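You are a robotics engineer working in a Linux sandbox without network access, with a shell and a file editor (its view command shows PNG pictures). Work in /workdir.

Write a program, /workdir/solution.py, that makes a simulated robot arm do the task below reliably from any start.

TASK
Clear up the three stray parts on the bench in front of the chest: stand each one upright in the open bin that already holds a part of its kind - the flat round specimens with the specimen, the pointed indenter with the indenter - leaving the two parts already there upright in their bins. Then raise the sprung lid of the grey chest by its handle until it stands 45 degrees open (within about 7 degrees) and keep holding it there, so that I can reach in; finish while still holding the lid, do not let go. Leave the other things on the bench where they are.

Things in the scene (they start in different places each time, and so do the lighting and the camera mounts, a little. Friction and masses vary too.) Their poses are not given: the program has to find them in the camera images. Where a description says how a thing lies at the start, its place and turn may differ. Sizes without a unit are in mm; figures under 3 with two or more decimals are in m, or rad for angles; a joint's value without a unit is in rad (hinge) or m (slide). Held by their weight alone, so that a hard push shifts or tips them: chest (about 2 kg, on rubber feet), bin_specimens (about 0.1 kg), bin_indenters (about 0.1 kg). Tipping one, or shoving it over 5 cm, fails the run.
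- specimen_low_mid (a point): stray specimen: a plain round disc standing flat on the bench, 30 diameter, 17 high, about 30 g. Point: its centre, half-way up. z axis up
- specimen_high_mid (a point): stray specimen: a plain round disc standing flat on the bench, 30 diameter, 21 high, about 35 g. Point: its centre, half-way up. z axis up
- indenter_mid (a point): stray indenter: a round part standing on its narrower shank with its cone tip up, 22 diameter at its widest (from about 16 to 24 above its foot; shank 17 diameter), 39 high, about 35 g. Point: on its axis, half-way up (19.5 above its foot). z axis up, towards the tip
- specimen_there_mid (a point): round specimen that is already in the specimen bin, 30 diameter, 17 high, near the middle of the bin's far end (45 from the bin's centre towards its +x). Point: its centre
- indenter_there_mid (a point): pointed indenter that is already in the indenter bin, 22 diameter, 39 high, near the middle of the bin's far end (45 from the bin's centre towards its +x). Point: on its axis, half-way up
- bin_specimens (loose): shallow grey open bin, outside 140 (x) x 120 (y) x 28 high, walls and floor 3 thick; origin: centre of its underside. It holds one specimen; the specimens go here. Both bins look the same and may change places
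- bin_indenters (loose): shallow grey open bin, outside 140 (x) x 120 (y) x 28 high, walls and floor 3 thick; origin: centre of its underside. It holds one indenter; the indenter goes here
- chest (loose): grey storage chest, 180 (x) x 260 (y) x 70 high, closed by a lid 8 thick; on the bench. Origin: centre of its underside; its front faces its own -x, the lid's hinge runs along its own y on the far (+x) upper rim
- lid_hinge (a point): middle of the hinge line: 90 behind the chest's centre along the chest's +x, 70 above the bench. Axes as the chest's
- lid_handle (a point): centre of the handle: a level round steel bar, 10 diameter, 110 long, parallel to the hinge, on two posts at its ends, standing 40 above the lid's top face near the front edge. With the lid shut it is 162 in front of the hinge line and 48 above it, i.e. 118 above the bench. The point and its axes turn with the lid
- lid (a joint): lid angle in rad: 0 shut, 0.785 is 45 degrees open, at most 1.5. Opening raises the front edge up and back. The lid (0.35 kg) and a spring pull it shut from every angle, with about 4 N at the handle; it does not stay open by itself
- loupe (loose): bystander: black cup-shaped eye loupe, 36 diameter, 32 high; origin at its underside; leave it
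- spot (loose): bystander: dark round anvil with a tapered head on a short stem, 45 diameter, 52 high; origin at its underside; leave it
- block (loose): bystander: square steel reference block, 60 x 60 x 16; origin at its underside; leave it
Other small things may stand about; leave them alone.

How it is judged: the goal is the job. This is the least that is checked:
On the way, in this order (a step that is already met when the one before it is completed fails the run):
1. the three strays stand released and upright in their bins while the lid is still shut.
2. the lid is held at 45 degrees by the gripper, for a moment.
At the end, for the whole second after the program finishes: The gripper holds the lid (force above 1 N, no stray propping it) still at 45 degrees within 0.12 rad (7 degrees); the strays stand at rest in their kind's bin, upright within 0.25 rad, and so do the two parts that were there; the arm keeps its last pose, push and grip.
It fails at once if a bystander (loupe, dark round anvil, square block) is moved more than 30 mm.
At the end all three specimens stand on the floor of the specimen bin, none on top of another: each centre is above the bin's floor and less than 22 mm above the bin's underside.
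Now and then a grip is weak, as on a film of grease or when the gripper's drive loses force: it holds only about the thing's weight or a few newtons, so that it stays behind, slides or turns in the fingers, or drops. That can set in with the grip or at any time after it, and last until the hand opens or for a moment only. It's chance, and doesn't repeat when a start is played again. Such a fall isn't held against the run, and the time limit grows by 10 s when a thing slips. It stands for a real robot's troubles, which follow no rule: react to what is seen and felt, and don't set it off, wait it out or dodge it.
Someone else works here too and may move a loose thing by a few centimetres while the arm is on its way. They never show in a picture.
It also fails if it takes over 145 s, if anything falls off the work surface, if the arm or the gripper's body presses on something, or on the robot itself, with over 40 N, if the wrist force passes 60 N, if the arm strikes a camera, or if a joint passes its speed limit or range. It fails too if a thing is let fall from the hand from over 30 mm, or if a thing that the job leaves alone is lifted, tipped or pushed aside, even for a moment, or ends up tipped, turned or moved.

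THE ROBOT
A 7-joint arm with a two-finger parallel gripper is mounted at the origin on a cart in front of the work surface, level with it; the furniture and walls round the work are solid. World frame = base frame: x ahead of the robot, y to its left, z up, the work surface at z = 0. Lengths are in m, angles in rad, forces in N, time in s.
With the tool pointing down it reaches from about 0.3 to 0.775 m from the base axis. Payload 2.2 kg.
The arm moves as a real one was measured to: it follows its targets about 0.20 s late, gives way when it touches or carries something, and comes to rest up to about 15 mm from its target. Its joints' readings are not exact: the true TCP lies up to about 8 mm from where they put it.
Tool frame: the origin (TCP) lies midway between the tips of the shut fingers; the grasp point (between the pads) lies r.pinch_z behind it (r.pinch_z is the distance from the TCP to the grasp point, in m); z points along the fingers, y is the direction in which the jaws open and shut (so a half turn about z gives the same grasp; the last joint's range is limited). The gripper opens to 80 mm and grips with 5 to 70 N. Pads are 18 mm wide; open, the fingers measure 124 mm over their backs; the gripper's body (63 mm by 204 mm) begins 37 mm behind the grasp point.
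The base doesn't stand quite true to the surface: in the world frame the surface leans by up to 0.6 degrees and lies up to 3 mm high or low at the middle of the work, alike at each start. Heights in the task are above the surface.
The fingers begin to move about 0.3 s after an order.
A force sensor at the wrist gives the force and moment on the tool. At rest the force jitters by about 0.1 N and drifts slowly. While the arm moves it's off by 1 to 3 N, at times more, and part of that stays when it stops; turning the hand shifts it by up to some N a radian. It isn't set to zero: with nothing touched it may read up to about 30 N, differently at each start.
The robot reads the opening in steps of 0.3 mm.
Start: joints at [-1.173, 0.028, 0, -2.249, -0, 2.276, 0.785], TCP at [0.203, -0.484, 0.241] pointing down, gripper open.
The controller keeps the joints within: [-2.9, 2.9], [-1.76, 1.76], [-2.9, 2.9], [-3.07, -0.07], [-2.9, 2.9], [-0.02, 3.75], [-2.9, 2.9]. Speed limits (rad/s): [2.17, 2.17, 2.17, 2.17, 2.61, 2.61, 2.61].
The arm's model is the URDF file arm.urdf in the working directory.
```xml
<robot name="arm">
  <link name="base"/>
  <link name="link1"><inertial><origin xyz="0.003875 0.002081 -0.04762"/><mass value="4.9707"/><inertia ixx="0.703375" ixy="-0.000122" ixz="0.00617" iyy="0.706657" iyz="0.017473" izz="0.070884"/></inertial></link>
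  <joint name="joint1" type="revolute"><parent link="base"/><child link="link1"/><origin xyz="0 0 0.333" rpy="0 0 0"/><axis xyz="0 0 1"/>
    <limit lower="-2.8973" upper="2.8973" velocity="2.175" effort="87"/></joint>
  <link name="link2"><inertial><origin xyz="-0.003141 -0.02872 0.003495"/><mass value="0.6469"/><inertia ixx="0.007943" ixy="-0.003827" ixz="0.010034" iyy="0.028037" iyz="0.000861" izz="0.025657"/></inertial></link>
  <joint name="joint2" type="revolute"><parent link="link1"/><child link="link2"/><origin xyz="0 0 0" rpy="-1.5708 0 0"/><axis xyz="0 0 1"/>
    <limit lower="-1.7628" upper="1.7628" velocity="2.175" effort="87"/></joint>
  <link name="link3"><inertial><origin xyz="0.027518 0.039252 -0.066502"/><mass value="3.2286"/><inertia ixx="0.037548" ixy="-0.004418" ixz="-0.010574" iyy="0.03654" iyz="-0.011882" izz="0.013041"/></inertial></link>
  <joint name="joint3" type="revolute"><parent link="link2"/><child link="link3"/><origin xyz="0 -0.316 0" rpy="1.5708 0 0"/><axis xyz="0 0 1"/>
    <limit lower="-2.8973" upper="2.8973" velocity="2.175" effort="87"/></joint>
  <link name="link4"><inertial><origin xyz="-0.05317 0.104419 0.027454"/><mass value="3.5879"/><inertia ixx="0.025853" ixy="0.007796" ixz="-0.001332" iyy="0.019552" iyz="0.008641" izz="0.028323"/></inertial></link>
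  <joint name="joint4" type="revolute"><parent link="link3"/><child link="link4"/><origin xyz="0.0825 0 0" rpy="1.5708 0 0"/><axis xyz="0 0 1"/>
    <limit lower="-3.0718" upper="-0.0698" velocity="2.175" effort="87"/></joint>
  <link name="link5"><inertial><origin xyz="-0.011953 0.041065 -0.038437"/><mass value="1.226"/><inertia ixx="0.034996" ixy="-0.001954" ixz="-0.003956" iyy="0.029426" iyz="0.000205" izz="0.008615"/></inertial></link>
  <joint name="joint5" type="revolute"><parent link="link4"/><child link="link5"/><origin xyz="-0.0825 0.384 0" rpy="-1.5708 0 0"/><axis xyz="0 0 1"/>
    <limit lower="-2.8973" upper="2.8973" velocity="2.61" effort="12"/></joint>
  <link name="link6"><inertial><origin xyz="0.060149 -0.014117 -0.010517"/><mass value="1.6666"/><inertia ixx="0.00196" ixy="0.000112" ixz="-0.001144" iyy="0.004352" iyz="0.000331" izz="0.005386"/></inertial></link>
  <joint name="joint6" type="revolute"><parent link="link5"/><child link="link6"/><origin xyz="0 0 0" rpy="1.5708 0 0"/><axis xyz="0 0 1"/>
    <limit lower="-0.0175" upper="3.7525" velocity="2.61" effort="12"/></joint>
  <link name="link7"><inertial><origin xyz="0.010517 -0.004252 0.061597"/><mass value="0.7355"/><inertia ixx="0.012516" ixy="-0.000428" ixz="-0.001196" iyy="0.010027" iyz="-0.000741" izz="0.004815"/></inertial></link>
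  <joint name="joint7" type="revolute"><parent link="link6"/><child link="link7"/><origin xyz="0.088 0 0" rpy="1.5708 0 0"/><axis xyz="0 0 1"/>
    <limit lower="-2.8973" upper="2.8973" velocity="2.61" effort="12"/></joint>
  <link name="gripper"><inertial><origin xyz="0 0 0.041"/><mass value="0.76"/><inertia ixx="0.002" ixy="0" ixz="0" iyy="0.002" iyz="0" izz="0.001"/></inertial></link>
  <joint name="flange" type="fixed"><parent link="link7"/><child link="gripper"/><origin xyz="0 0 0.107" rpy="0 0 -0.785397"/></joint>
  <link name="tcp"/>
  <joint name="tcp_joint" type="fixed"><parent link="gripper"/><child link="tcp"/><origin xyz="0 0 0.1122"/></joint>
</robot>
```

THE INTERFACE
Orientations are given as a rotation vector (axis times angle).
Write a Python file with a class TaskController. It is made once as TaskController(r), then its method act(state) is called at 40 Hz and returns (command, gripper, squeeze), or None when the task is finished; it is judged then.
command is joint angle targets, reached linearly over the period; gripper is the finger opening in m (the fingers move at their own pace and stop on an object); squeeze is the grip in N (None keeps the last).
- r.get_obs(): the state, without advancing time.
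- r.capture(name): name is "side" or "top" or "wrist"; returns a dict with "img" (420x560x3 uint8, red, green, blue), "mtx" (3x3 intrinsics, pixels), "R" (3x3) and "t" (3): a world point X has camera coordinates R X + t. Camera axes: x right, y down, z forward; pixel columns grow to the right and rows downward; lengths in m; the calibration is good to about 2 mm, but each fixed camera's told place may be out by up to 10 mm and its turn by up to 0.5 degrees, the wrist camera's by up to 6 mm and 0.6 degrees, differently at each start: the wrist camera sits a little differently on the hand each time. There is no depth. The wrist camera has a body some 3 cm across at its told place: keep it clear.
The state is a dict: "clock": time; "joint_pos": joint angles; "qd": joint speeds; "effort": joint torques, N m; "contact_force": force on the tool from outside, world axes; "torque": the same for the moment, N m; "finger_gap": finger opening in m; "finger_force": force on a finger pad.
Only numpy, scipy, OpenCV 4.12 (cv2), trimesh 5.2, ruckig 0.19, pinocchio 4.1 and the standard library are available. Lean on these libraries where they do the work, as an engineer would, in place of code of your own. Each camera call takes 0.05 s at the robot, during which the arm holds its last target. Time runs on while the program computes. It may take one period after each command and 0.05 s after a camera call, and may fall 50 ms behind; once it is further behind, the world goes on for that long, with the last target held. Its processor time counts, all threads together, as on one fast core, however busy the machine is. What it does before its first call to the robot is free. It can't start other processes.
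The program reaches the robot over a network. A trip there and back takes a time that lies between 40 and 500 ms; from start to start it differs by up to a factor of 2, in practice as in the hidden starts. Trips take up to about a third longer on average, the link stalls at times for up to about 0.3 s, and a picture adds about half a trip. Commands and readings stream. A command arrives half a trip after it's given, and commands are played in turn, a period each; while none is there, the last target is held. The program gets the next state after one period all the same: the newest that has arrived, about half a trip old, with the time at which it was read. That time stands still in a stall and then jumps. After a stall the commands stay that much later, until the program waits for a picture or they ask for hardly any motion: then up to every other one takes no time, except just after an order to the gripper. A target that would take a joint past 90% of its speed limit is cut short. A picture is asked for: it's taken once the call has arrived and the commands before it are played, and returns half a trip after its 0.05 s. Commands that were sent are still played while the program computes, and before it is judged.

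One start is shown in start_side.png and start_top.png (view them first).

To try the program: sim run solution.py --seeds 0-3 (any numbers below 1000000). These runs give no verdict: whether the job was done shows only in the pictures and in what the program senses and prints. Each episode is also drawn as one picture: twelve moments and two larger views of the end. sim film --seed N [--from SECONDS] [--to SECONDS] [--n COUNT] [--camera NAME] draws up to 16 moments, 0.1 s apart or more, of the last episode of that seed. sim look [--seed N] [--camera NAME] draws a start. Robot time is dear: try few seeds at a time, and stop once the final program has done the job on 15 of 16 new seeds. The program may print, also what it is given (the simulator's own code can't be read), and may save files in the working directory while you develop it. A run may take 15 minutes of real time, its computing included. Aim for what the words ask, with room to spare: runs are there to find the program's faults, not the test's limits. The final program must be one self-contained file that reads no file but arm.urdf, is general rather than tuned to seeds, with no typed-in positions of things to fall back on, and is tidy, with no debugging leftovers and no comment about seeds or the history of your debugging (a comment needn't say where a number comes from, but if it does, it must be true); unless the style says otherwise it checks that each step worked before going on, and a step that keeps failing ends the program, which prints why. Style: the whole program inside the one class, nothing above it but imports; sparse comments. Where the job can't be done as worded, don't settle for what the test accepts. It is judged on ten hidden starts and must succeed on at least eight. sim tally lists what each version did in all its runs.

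View /workdir/start_side.png

View /workdir/start_top.png

```bash
cd /workdir; ls -la; sim --help; sim run --help; sim look --help; sim film --help; nproc; python3 -V
```

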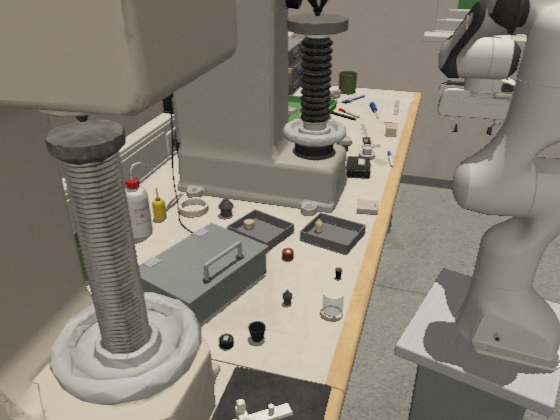

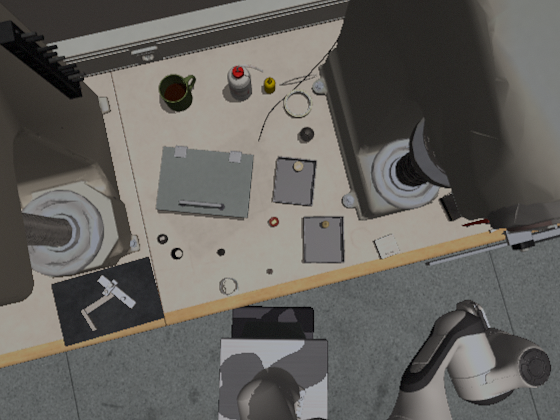

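```text
total 700
drwxr-xr-x  3 agent agent   4096 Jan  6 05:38 .
drwxr-xr-x 23 root  root    4096 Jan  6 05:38 ..
-rw-r--r--  1 agent agent   3571 Jan  1  1970 arm.urdf
drwxr-xr-x  2 agent agent   4096 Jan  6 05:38 pics
-rw-r--r--  1 agent agent 364100 Jan  1  1970 start_side.png
-rw-r--r--  1 agent agent 335759 Jan  1  1970 start_top.png
usage: sim [-h] {run,look,film,tally} ...

positional arguments:
  {run,look,film,tally}

options:
  -h, --help            show this help message and exit
usage: sim run [-h] [--seeds SEEDS] [--film] program

positional arguments:
  program

options:
  -h, --help     show this help message and exit
  --seeds SEEDS
  --film
usage: sim look [-h] [--seed SEED] [--camera CAMERA]

options:
  -h, --help       show this help message and exit
  --seed SEED
  --camera CAMERA
usage: sim film [-h] [--seed SEED] [--from START] [--to STOP] [--n N]
                [--camera CAMERA]

options:
  -h, --help       show this help message and exit
  --seed SEED
  --from START
  --to STOP
  --n N
  --camera CAMERA
4
Python 3.13.15
```

```bash
cd /workdir; for s in 0 1 2; do sim look --seed $s; done; sim look --seed 0 --camera wrist; ls -la pics; sim tally
```

```text
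picture: /workdir/pics/look_1.png
picture: /workdir/pics/look_2.png
picture: /workdir/pics/look_3.png
picture: /workdir/pics/look_4.png
total 1332
drwxr-xr-x 2 agent agent   4096 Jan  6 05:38 .
drwxr-xr-x 3 agent agent   4096 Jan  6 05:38 ..
-rw-r--r-- 1 agent agent 355046 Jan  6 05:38 look_1.png
-rw-r--r-- 1 agent agent 354656 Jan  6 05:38 look_2.png
-rw-r--r-- 1 agent agent 357061 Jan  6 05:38 look_3.png
-rw-r--r-- 1 agent agent 281047 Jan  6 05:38 look_4.png
no runs yet
```

```bash
cd /workdir; for s in 0 1 2 3 4 5; do sim look --seed $s --camera top; done; python3 -c "
import cv2,numpy as np
r=lambda i:cv2.imread(f'pics/look_{i}.png')
print(r(1).shape)
cv2.imwrite('a.png',np.vstack([np.hstack([r(1),r(2)]),np.hstack([r(3),r(4)])]))
c=lambda i:cv2.resize(r(i)[60:330,110:420],None,fx=2,fy=2,interpolation=cv2.INTER_CUBIC)
cv2.imwrite('b.png',np.vstack([np.hstack([c(5),c(6),c(7)]),np.hstack([c(8),c(9),c(10)])]))
"
```

View /workdir/a.png

View /workdir/b.png

```text
picture: /workdir/pics/look_5.png
picture: /workdir/pics/look_6.png
picture: /workdir/pics/look_7.png
picture: /workdir/pics/look_8.png
picture: /workdir/pics/look_9.png
picture: /workdir/pics/look_10.png
(420, 560, 3)
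```

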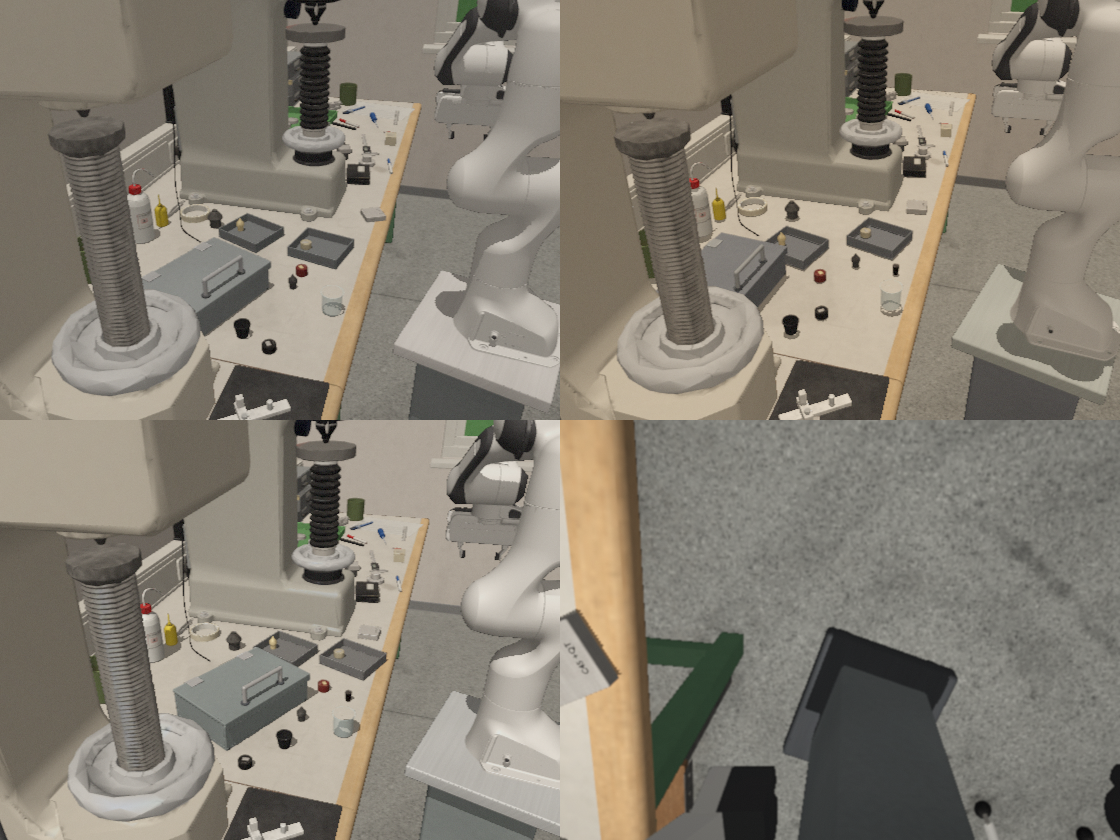

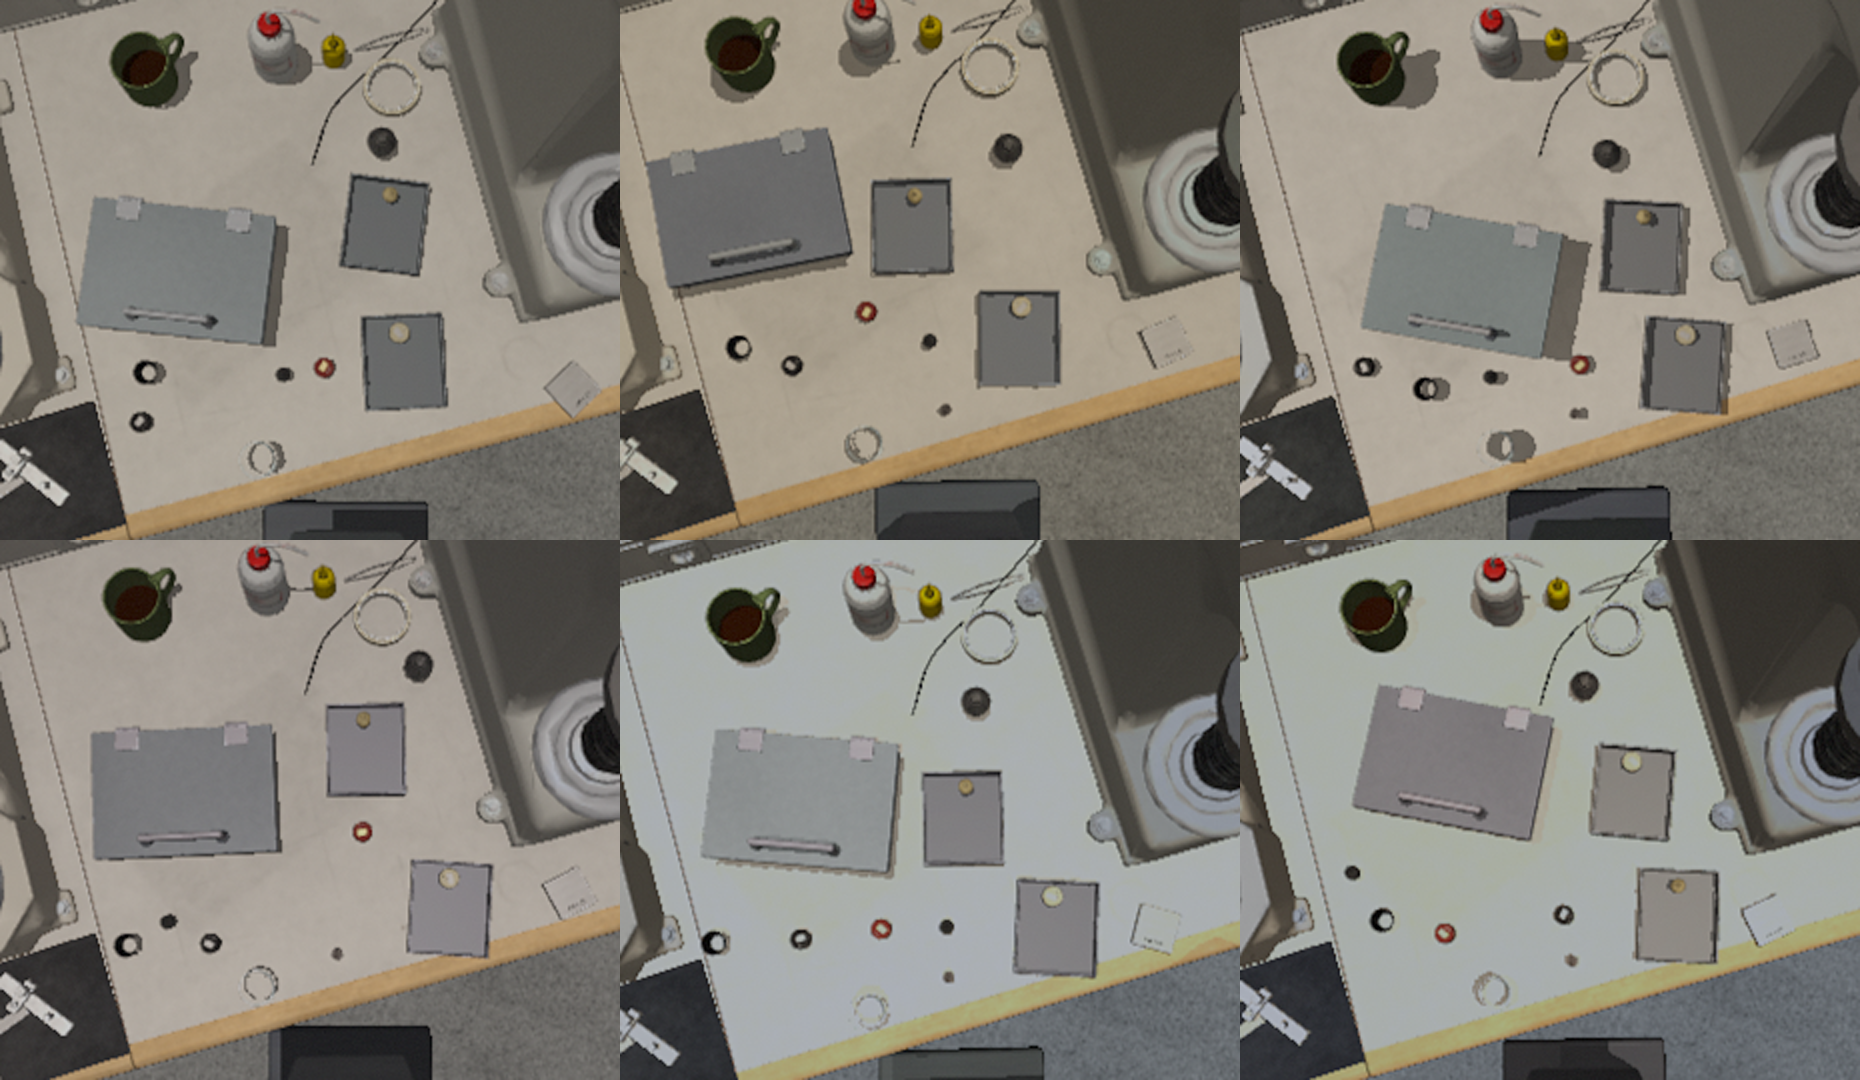

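```bash
cd /workdir; mkdir -p data; cat > probe0.py <<'E'
import numpy as np, pickle, time, os
class TaskController:
    def __init__(s,r):
        s.r=r; s.n=0
        print([a for a in dir(r) if not a.startswith('_')], r.pinch_z)
        o=r.get_obs(); print(o)
        d={}
        for c in ['top','side','wrist']:
            d[c]=r.capture(c); print(c,r.get_obs()['clock'],d[c]['mtx'],d[c]['R'],-d[c]['R'].T@d[c]['t'], d[c].keys())
        d['obs']=r.get_obs()
        k=len(os.listdir('/workdir/data'))
        pickle.dump(d,open(f'/workdir/data/p0_{k}.pkl','wb'))
    def act(s,st):
        s.n+=1; print(st['clock'])
        if s.n>5: return None
        return st['joint_pos'],0.08,None
E
sim run probe0.py --seeds 0; ls data
```

```text
seed 0: ran (3.86 s)
  peaks (forces smoothed over 0.04 s; joint_speed as a share of its limit): {'wrist_N': 0.08, 'joint_speed': 0.0}
  printed:
    ['IKError', 'capture', 'get_obs', 'pinch_z'] 0.0088
    {'clock': 0.0, 'joint_pos': array([-1.17310618e+00,  2.98664317e-02,  1.11573652e-04, -2.24816007e+00,
           -1.20854595e-07,  2.27626972e+00,  7.85411504e-01]), 'qd': array([-0.00105239, -0.00073755, -0.00074734, -0.0006323 ,  0.0003939 ,
            0.00235494,  0.00036773]), 'effort': array([ 2.01003966e-01, -2.94341454e+01,  2.87074026e-01,  2.10156093e+01,
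            4.68674267e-01,  2.32094716e+00,  2.50273859e-02]), 'contact_force': array([  9.63675681,  18.95423476, -31.77592455]), 'torque': array([ 0.59860333, -0.01483404,  0.17031068]), 'finger_force': 0.0, 'finger_gap': 0.080592}
    top 0.4917 [[465.80385403   0.         279.79091178]
     [  0.         465.80385403 202.09845949]
     [  0.           0.           1.        ]] [[-1.69237588e-04 -9.99991218e-01  4.18752210e-03]
     [-9.93752942e-01 -2.99157998e-04 -1.11601971e-01]
     [ 1.11602244e-01 -4.18024965e-03 -9.93744165e-01]] [0.4116264  0.02302467 1.40419614] dict_keys(['img', 'mtx', 'R', 't'])
    side 1.2417 [[525.16364743   0.         278.99414416]
     [  0.         525.16364743 218.68792618]
     [  0.           0.           1.        ]] [[-0.84212695 -0.53926258 -0.00425024]
     [-0.25686271  0.40802869 -0.87609026]
     [ 0.47417692 -0.73668749 -0.4821284 ]] [-0.10278668  0.98270565  0.73875652] dict_keys(['img', 'mtx', 'R', 't'])
    wrist 1.9667 [[450.33127121   0.         282.25241463]
     [  0.         450.33127121 204.3432697 ]
     [  0.           0.           1.        ]] [[-9.22168046e-01 -3.86789431e-01 -1.75691132e-04]
     [-3.66020946e-01  8.72505625e-01  3.23670513e-01]
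     [-1.25039042e-01  2.98542911e-01 -9.46169841e-01]] [ 0.24988644 -0.53887899  0.33350968] dict_keys(['img', 'mtx', 'R', 't'])
    1.9667
    1.9917
    2.0167
    2.0417
    2.05
    2.075
seed 0 drawn, picture: /workdir/pics/film_1_0.png
1 run
p0_0.pkl
```

```bash
cd /workdir; cat > dev.py <<'E'
import numpy as np, cv2, pickle, pinocchio as pin
np.set_printoptions(precision=4,suppress=True,linewidth=150)
M=pin.buildModelFromUrdf('arm.urdf');D=M.createData();F=M.getFrameId('tcp')
def fk(q):
    pin.framesForwardKinematics(M,D,np.array(q,float)); return D.oMf[F].translation.copy(),D.oMf[F].rotation.copy()
def proj(c,X):
    x=(np.asarray(X)@c['R'].T+c['t'])@c['mtx'].T; return x[...,:2]/x[...,2:]
def back(c,uv,z):
    d=np.append(uv,1)@np.linalg.inv(c['mtx']).T@c['R'];C=-c['R'].T@c['t'];return C+d*(z-C[2])/d[2]
def ortho(c,z,x0=0.1,x1=1.0,y0=-.6,y1=.6,res=.001):
    xs=np.arange(x1,x0,-res);ys=np.arange(y1,y0,-res)
    X=np.stack(np.broadcast_arrays(xs[:,None],ys[None],z),-1);u=proj(c,X).astype('f')
    return cv2.remap(c['img'],u[...,0],u[...,1],cv2.INTER_CUBIC)
def save(n,im): cv2.imwrite(n,im[...,::-1])
E
python3 -c "
from dev import *
d=pickle.load(open('data/p0_0.pkl','rb'))
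p,R=fk(d['obs']['joint_pos']);c=d['wrist'];print(p,R)
print(R.T@(-c['R'].T@c['t']-p), R.T@c['R'].T)
o=ortho(d['top'],0).copy()
for x in range(100,1000,100): cv2.line(o,(0,1000-x),(1200,1000-x),(0,255,0),1); cv2.putText(o,str(x),(0,1000-x),0,.5,(255,255,0))
for y in range(-500,600,100): cv2.line(o,(600-y,0),(600-y,900),(0,255,0),1); cv2.putText(o,str(y),(600-y,15),0,.5,(255,255,0))
save('a.png',o)
save('b.png',cv2.resize(d['side']['img'],None,fx=2.5,fy=2.5,interpolation=cv2.INTER_CUBIC))
"
```

View /workdir/a.png

View /workdir/b.png

View /workdir/pics/film_1_0.png

```text
[ 0.2034 -0.484   0.2403] [[ 0.3874 -0.9219 -0.0007]
 [-0.9219 -0.3874  0.0016]
 [-0.0018 -0.     -1.    ]]
[ 0.0684 -0.0216 -0.0934] [[-0.0006 -0.9467 -0.322 ]
 [ 1.     -0.0005 -0.0004]
 [ 0.0002 -0.322   0.9467]]
```

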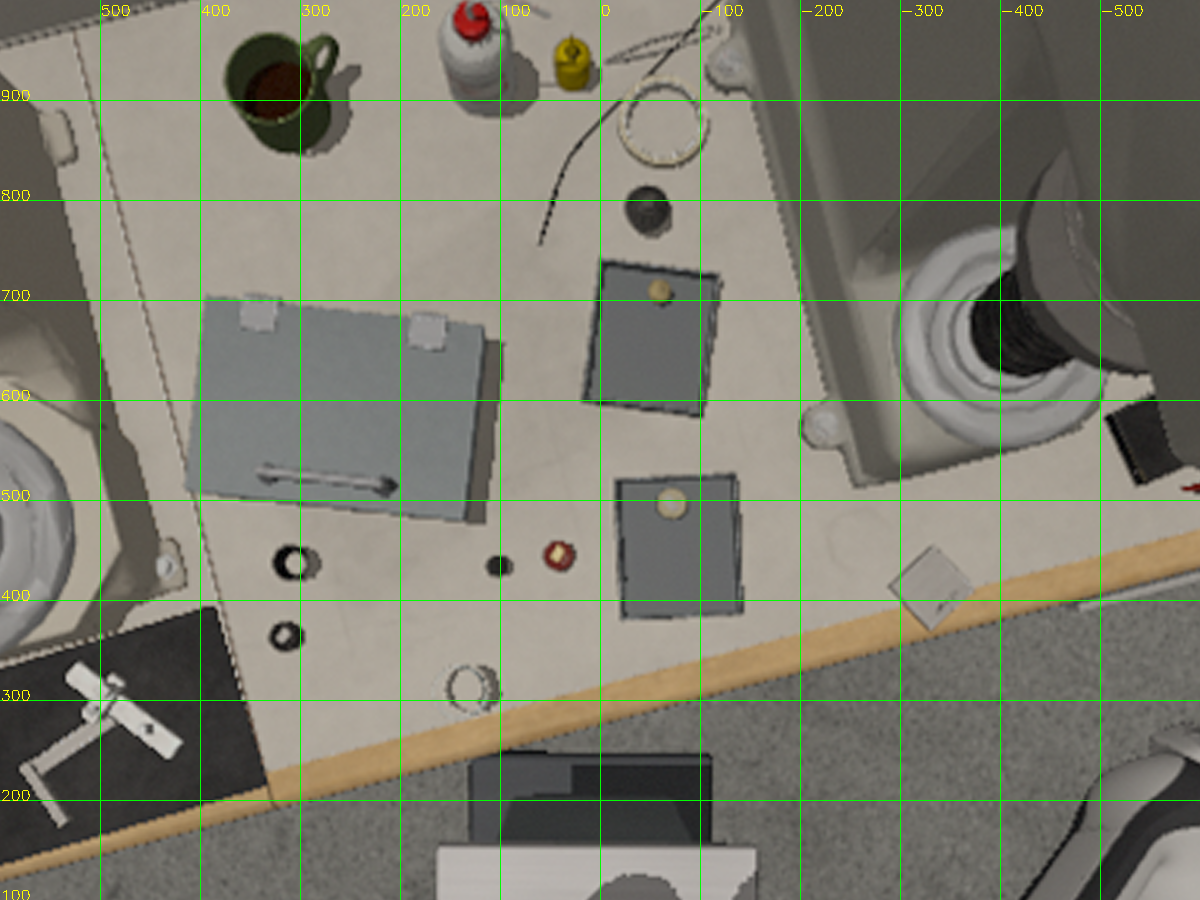

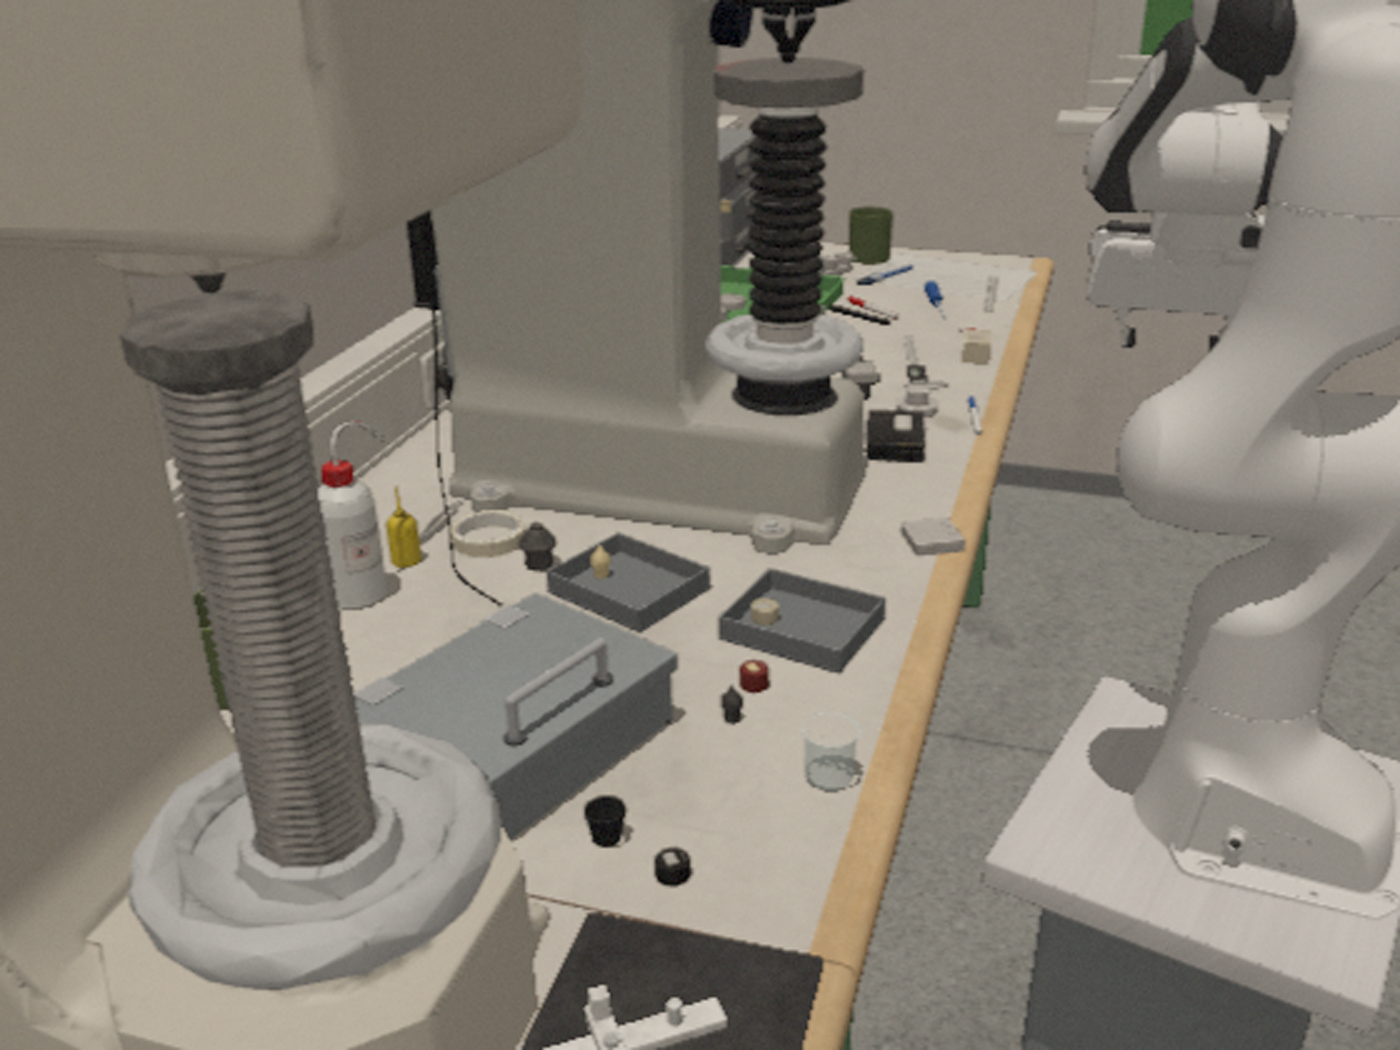

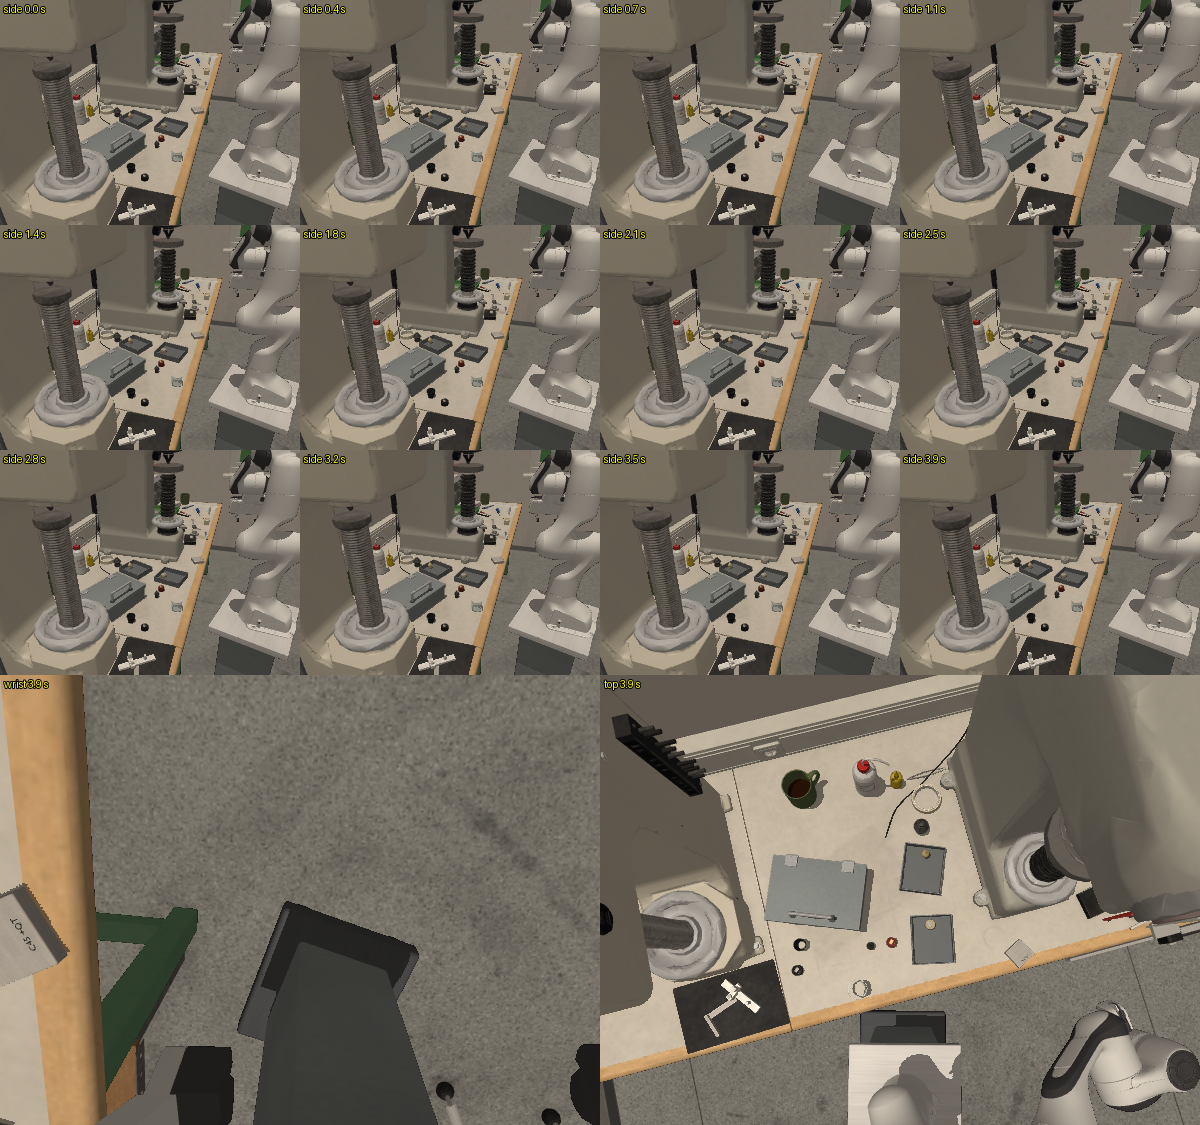

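```bash
cd /workdir; mkdir -p looks; for s in $(seq 0 35); do for c in top side; do f=$(sim look --seed $s --camera $c | awk '{print $2}'); mv $f looks/${c}_$s.png; done; done; python3 -c "
import cv2,numpy as np
c=lambda i:cv2.resize(cv2.imread(f'looks/top_{i}.png')[100:330,110:400],None,fx=1.35,fy=1.35,interpolation=cv2.INTER_CUBIC)
cv2.imwrite('a.png',np.vstack([np.hstack([c(6+5*j+i) for i in range(5)]) for j in range(3)]))
cv2.imwrite('b.png',np.vstack([np.hstack([c(21+5*j+i) for i in range(5)]) for j in range(3)]))
"
```

View /workdir/a.png

View /workdir/b.png

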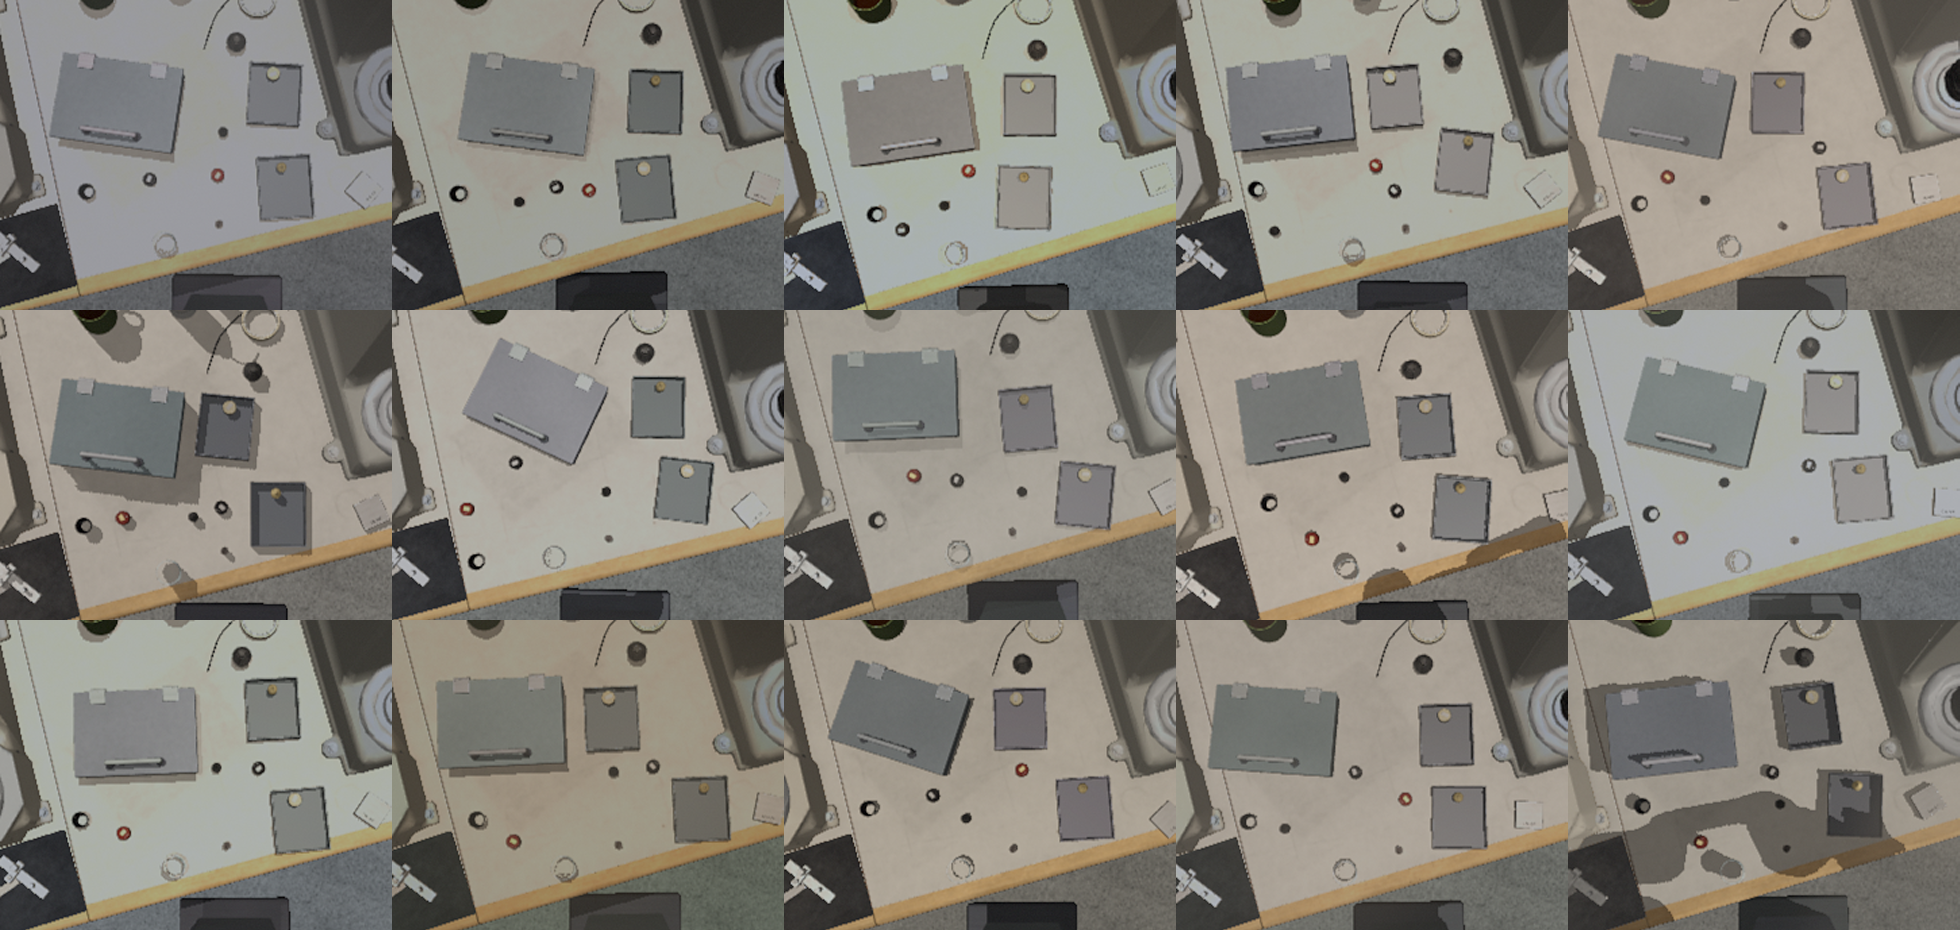

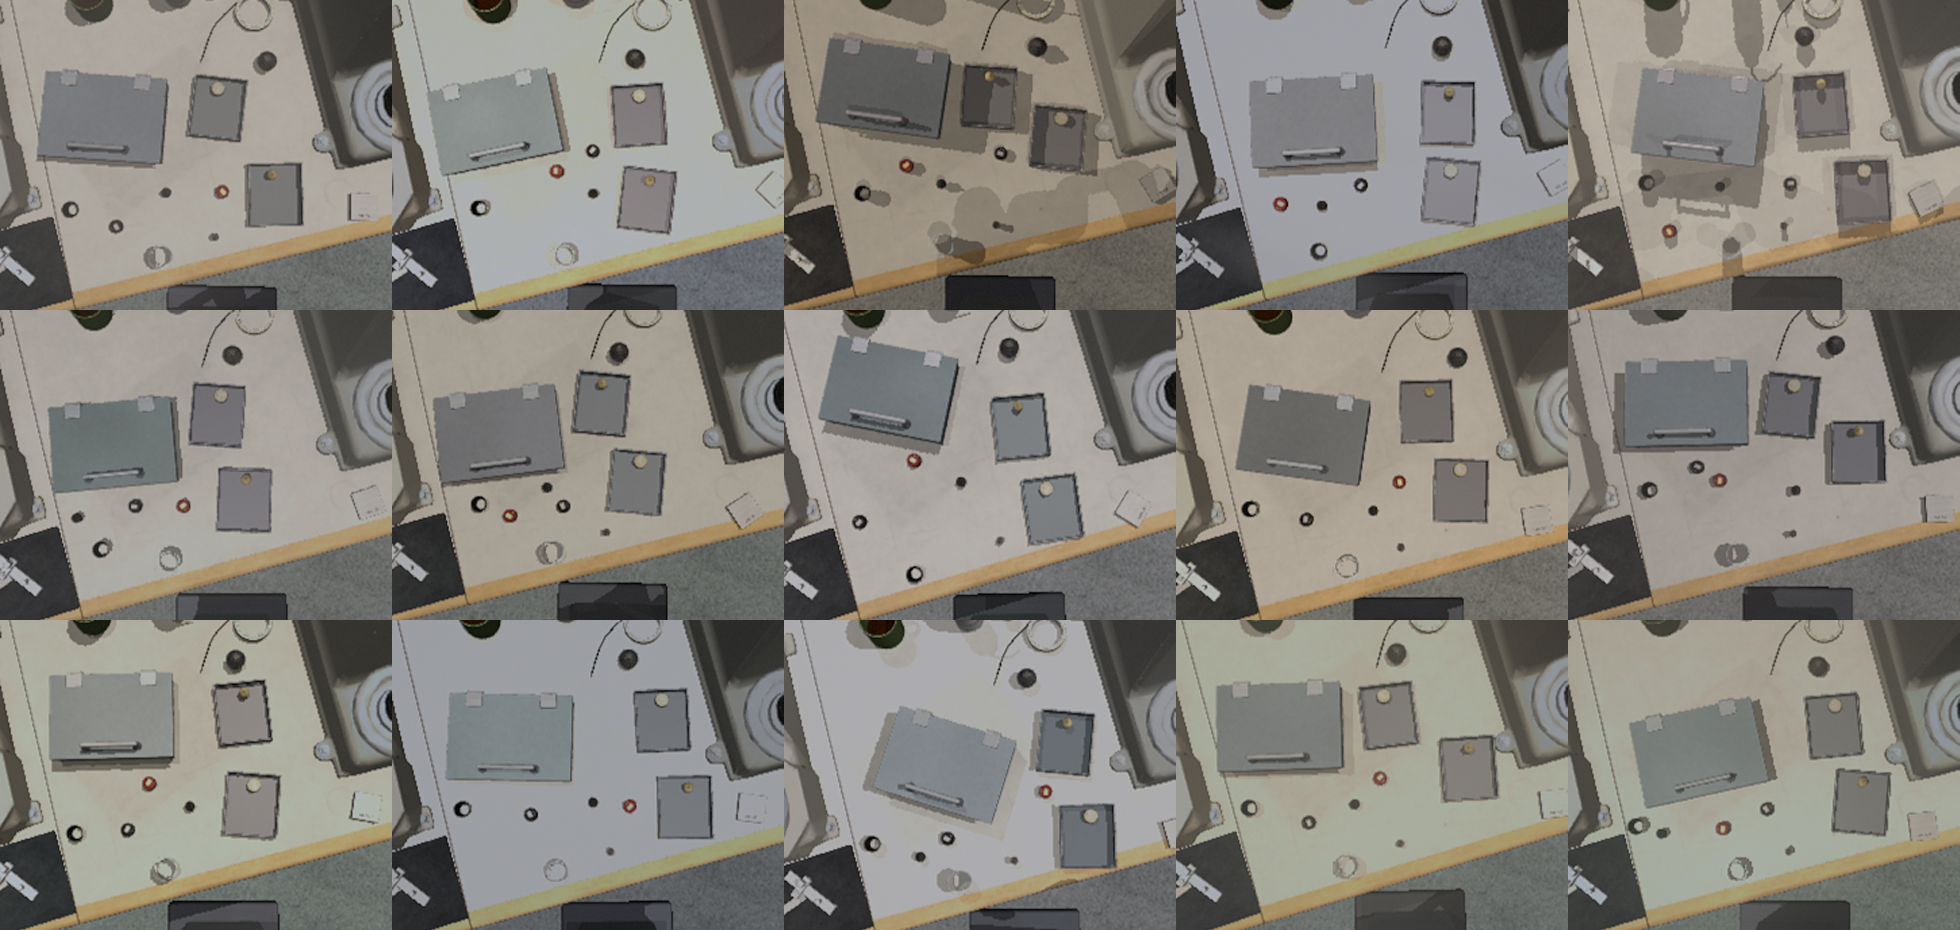

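```bash
cd /workdir; cat > probe1.py <<'E'
import numpy as np, pickle, os, pinocchio as pin
from scipy.spatial.transform import Rotation as Rot
class TaskController:
    def __init__(s,r):
        s.M=pin.buildModelFromUrdf('arm.urdf');s.D=s.M.createData();s.F=s.M.getFrameId('tcp')
        s.r=r; s.st=r.get_obs(); s.q=s.st['joint_pos'].copy(); s.g=0.08
        s.log=[];s.pics=[]; s.gen=s.run()
    def fk(s,q):
        pin.framesForwardKinematics(s.M,s.D,q); return s.D.oMf[s.F].translation.copy(),s.D.oMf[s.F].rotation.copy()
    def ik(s,p,R,q):
        q=q.copy()
        for i in range(30):
            a,B=s.fk(q); e=np.r_[p-a,pin.log3(R@B.T)]
            J=pin.computeFrameJacobian(s.M,s.D,q,s.F,pin.LOCAL_WORLD_ALIGNED)
            dq=np.linalg.solve(np.vstack([J,np.eye(7)[2]]),np.r_[e,-q[2]]); q+=dq
            if abs(dq).max()<1e-5:break
        return q
    def down(s,y): return Rot.from_euler('z',y).as_matrix()@np.diag([1.,-1,-1])
    def go(s,p,y,T,lin=False):
        q0=s.q.copy(); q1=s.ik(np.array(p),s.down(y),q0); n=int(T*40)
        for i in range(1,n+1):
            u=i/n;u=u**3*(10-15*u+6*u*u); s.q=q0+(q1-q0)*u; yield
    def wait(s,T):
        for i in range(int(T*40)): yield
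    def cap(s,n):
        t=s.st['clock'];c=s.r.capture(n);c['name']=n;c['obs']=s.r.get_obs();c['q']=s.q.copy();s.pics.append(c)
        print(n,round(t,2),round(c['obs']['clock'],2),(1000*(s.fk(c['obs']['joint_pos'])[0]-s.fk(s.q)[0])).round(1),c['obs']['contact_force'].round(1))
    def run(s):
        s.cap('top');s.cap('side');s.cap('wrist')
        yield from s.go([.2,-.36,.3],-1.0,1.)
        for p,y,T in [([.42,-.05,.3],0,2),([.62,-.03,.27],0,1.5),([.55,.22,.3],0,1.5),([.42,.24,.27],0,1.5),([.42,.1,.17],0,1.5),([.42,.1,.17],1.4,1.5),([.42,.1,.17],-1.4,2.5),([.42,.25,.17],0,2)]:
            yield from s.go(p,y,T); yield from s.wait(.6); s.cap('wrist')
        for g in [.05,.03,.0]:
            s.g=g; yield from s.wait(1.2); s.cap('wrist')
        s.cap('top');s.cap('side')
        for d in [.002,.004,.008,.004,0]:
            yield from s.go([.42+d,.25,.17],0,.3); yield from s.wait(.8)
        k=len(os.listdir('/workdir/data'))
        pickle.dump((s.pics,s.log),open(f'/workdir/data/p1_{k}.pkl','wb'))
    def act(s,st):
        s.st=st
        try: next(s.gen)
        except StopIteration: return None
        s.log.append((st,s.q.copy(),s.g))
        return s.q,s.g,20
E
sim run probe1.py --seeds 0; sim run probe1.py --seeds 20;  sim run probe1.py --seeds 23; ls data
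```

```text
seed 0: ran (42.36 s)
  peaks (forces smoothed over 0.04 s; joint_speed as a share of its limit): {'wrist_N': 1.18, 'joint_speed': 0.78}
  printed:
    top 0.0 0.49 [-0. -0. -0.] [  9.6  19.2 -31.8]
    side 0.0 1.24 [-0. -0.  0.] [  9.6  19.1 -31.7]
    wrist 0.0 1.97 [-0. -0. -0.] [  9.7  18.9 -31.7]
    wrist 5.56 6.31 [-4.3  1.1 -3.6] [  9.   18.7 -32. ]
    wrist 8.41 9.16 [-1.7 -1.4 -4.3] [  9.2  18.9 -31.8]
    wrist 11.25 12.0 [ 9.2  2.2 -6.3] [  9.1  18.9 -31.6]
    wrist 14.11 14.87 [ 5.4 -0.2 -4.7] [  9.   19.  -31.8]
    wrist 16.96 17.71 [ 0.7  1.9 -0.8] [  9.   18.6 -31.8]
    wrist 19.81 20.56 [ 1.4  2.  -0.6] [  9.2  18.2 -31.6]
    wrist 23.64 24.4 [ 0.9  0.6 -1.2] [  9.7  18.9 -31.9]
    wrist 26.92 27.78 [-2.  -3.7 -2.7] [  9.2  19.  -31.7]
    wrist 28.98 29.73 [-2.  -3.7 -2.7] [  9.2  18.9 -31.6]
    wrist 30.93 31.65 [-2.  -3.7 -2.7] [  9.2  18.6 -31.8]
    wrist 32.86 33.62 [-2.  -3.7 -2.7] [  9.2  18.8 -31.8]
    top 32.86 34.35 [-2.  -3.7 -2.7] [  9.4  18.8 -31.7]
    side 32.86 35.08 [-2.  -3.7 -2.7] [  9.1  18.8 -31.5]
seed 0 drawn, picture: /workdir/pics/film_2_0.png
1 run
seed 20: ran (38.08 s)
  peaks (forces smoothed over 0.04 s; joint_speed as a share of its limit): {'wrist_N': 1.24, 'joint_speed': 0.77}; upsets: ['specimen_low was moved 26 mm at 8.9 s']
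  printed:
    top 0.0 0.33 [ 0. -0.  0.] [21.  -4.3  4.5]
    side 0.0 0.82 [ 0.  0. -0.] [21.  -4.7  4.3]
    wrist 0.0 1.28 [ 0.  0. -0.] [20.8 -4.1  4.3]
    wrist 4.88 5.38 [-4.3  1.1 -3.6] [20.7 -4.6  4.5]
    wrist 7.47 7.97 [-1.7 -1.4 -4.3] [20.4 -4.5  4.3]
    wrist 10.06 10.54 [ 9.2  2.2 -6.3] [20.8 -4.7  4.4]
    wrist 12.64 13.13 [ 5.4 -0.2 -4.7] [20.6 -4.5  4.1]
    wrist 15.22 15.71 [ 0.6  1.5 -1. ] [20.8 -4.6  4.3]
    wrist 17.82 18.31 [ 1.4  1.7 -0.7] [21.  -4.7  4.6]
    wrist 21.39 21.89 [ 0.9  0.7 -1.2] [21.1 -4.4  4.3]
    wrist 24.49 24.98 [-1.9 -3.7 -2.7] [20.8 -4.6  4.4]
    wrist 26.18 26.67 [-1.9 -3.7 -2.7] [20.8 -4.6  4.3]
    wrist 27.88 28.35 [-1.9 -3.7 -2.7] [20.7 -4.9  4.3]
    wrist 29.55 30.04 [-1.9 -3.7 -2.7] [20.6 -4.5  4.4]
    top 29.55 30.52 [-1.9 -3.7 -2.7] [20.7 -4.5  4.1]
    side 29.55 30.98 [-1.9 -3.7 -2.7] [20.5 -4.4  4.3]
seed 20 drawn, picture: /workdir/pics/film_3_20.png
1 run
seed 23: ran (38.7 s)
  peaks (forces smoothed over 0.04 s; joint_speed as a share of its limit): {'wrist_N': 1.23, 'joint_speed': 0.78}; upsets: ['specimen_low was moved 27 mm at 7.1 s']
  printed:
    top 0.0 0.36 [-0. -0.  0.] [-25.7  16.3  -3. ]
    side 0.0 0.86 [ 0. -0. -0.] [-25.9  16.3  -2.8]
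    wrist 0.0 1.39 [-0. -0.  0.] [-25.7  16.4  -2.7]
    wrist 4.98 5.52 [-4.3  1.1 -3.6] [-25.9  16.8  -2.7]
    wrist 7.62 8.15 [-2.  -1.5 -4. ] [-26.4  16.6  -2.3]
    wrist 10.25 10.76 [ 9.2  2.2 -6.3] [-26.   16.7  -3. ]
    wrist 12.88 13.39 [ 5.4 -0.2 -4.7] [-26.   16.6  -2.8]
    wrist 15.5 16.02 [ 0.6  1.4 -1. ] [-26.   16.9  -2.9]
    wrist 18.12 18.64 [ 1.4  1.6 -0.7] [-26.5  16.3  -2.8]
    wrist 21.74 22.25 [ 0.9  0.7 -1.2] [-25.4  16.4  -2.7]
    wrist 24.86 25.37 [-1.9 -3.7 -2.7] [-26.4  16.8  -2.7]
    wrist 26.58 27.09 [-1.9 -3.7 -2.7] [-26.1  16.7  -2.8]
    wrist 28.3 28.82 [-1.9 -3.7 -2.7] [-26.1  16.6  -2.8]
    wrist 30.02 30.55 [-1.9 -3.7 -2.7] [-26.2  16.6  -2.7]
    top 30.02 31.07 [-1.9 -3.7 -2.7] [-26.3  16.4  -2.8]
    side 30.02 31.57 [-1.9 -3.7 -2.7] [-26.2  16.6  -2.5]
seed 23 drawn, picture: /workdir/pics/film_4_23.png
1 run
p0_0.pkl
p1_1.pkl
p1_2.pkl
p1_3.pkl
```

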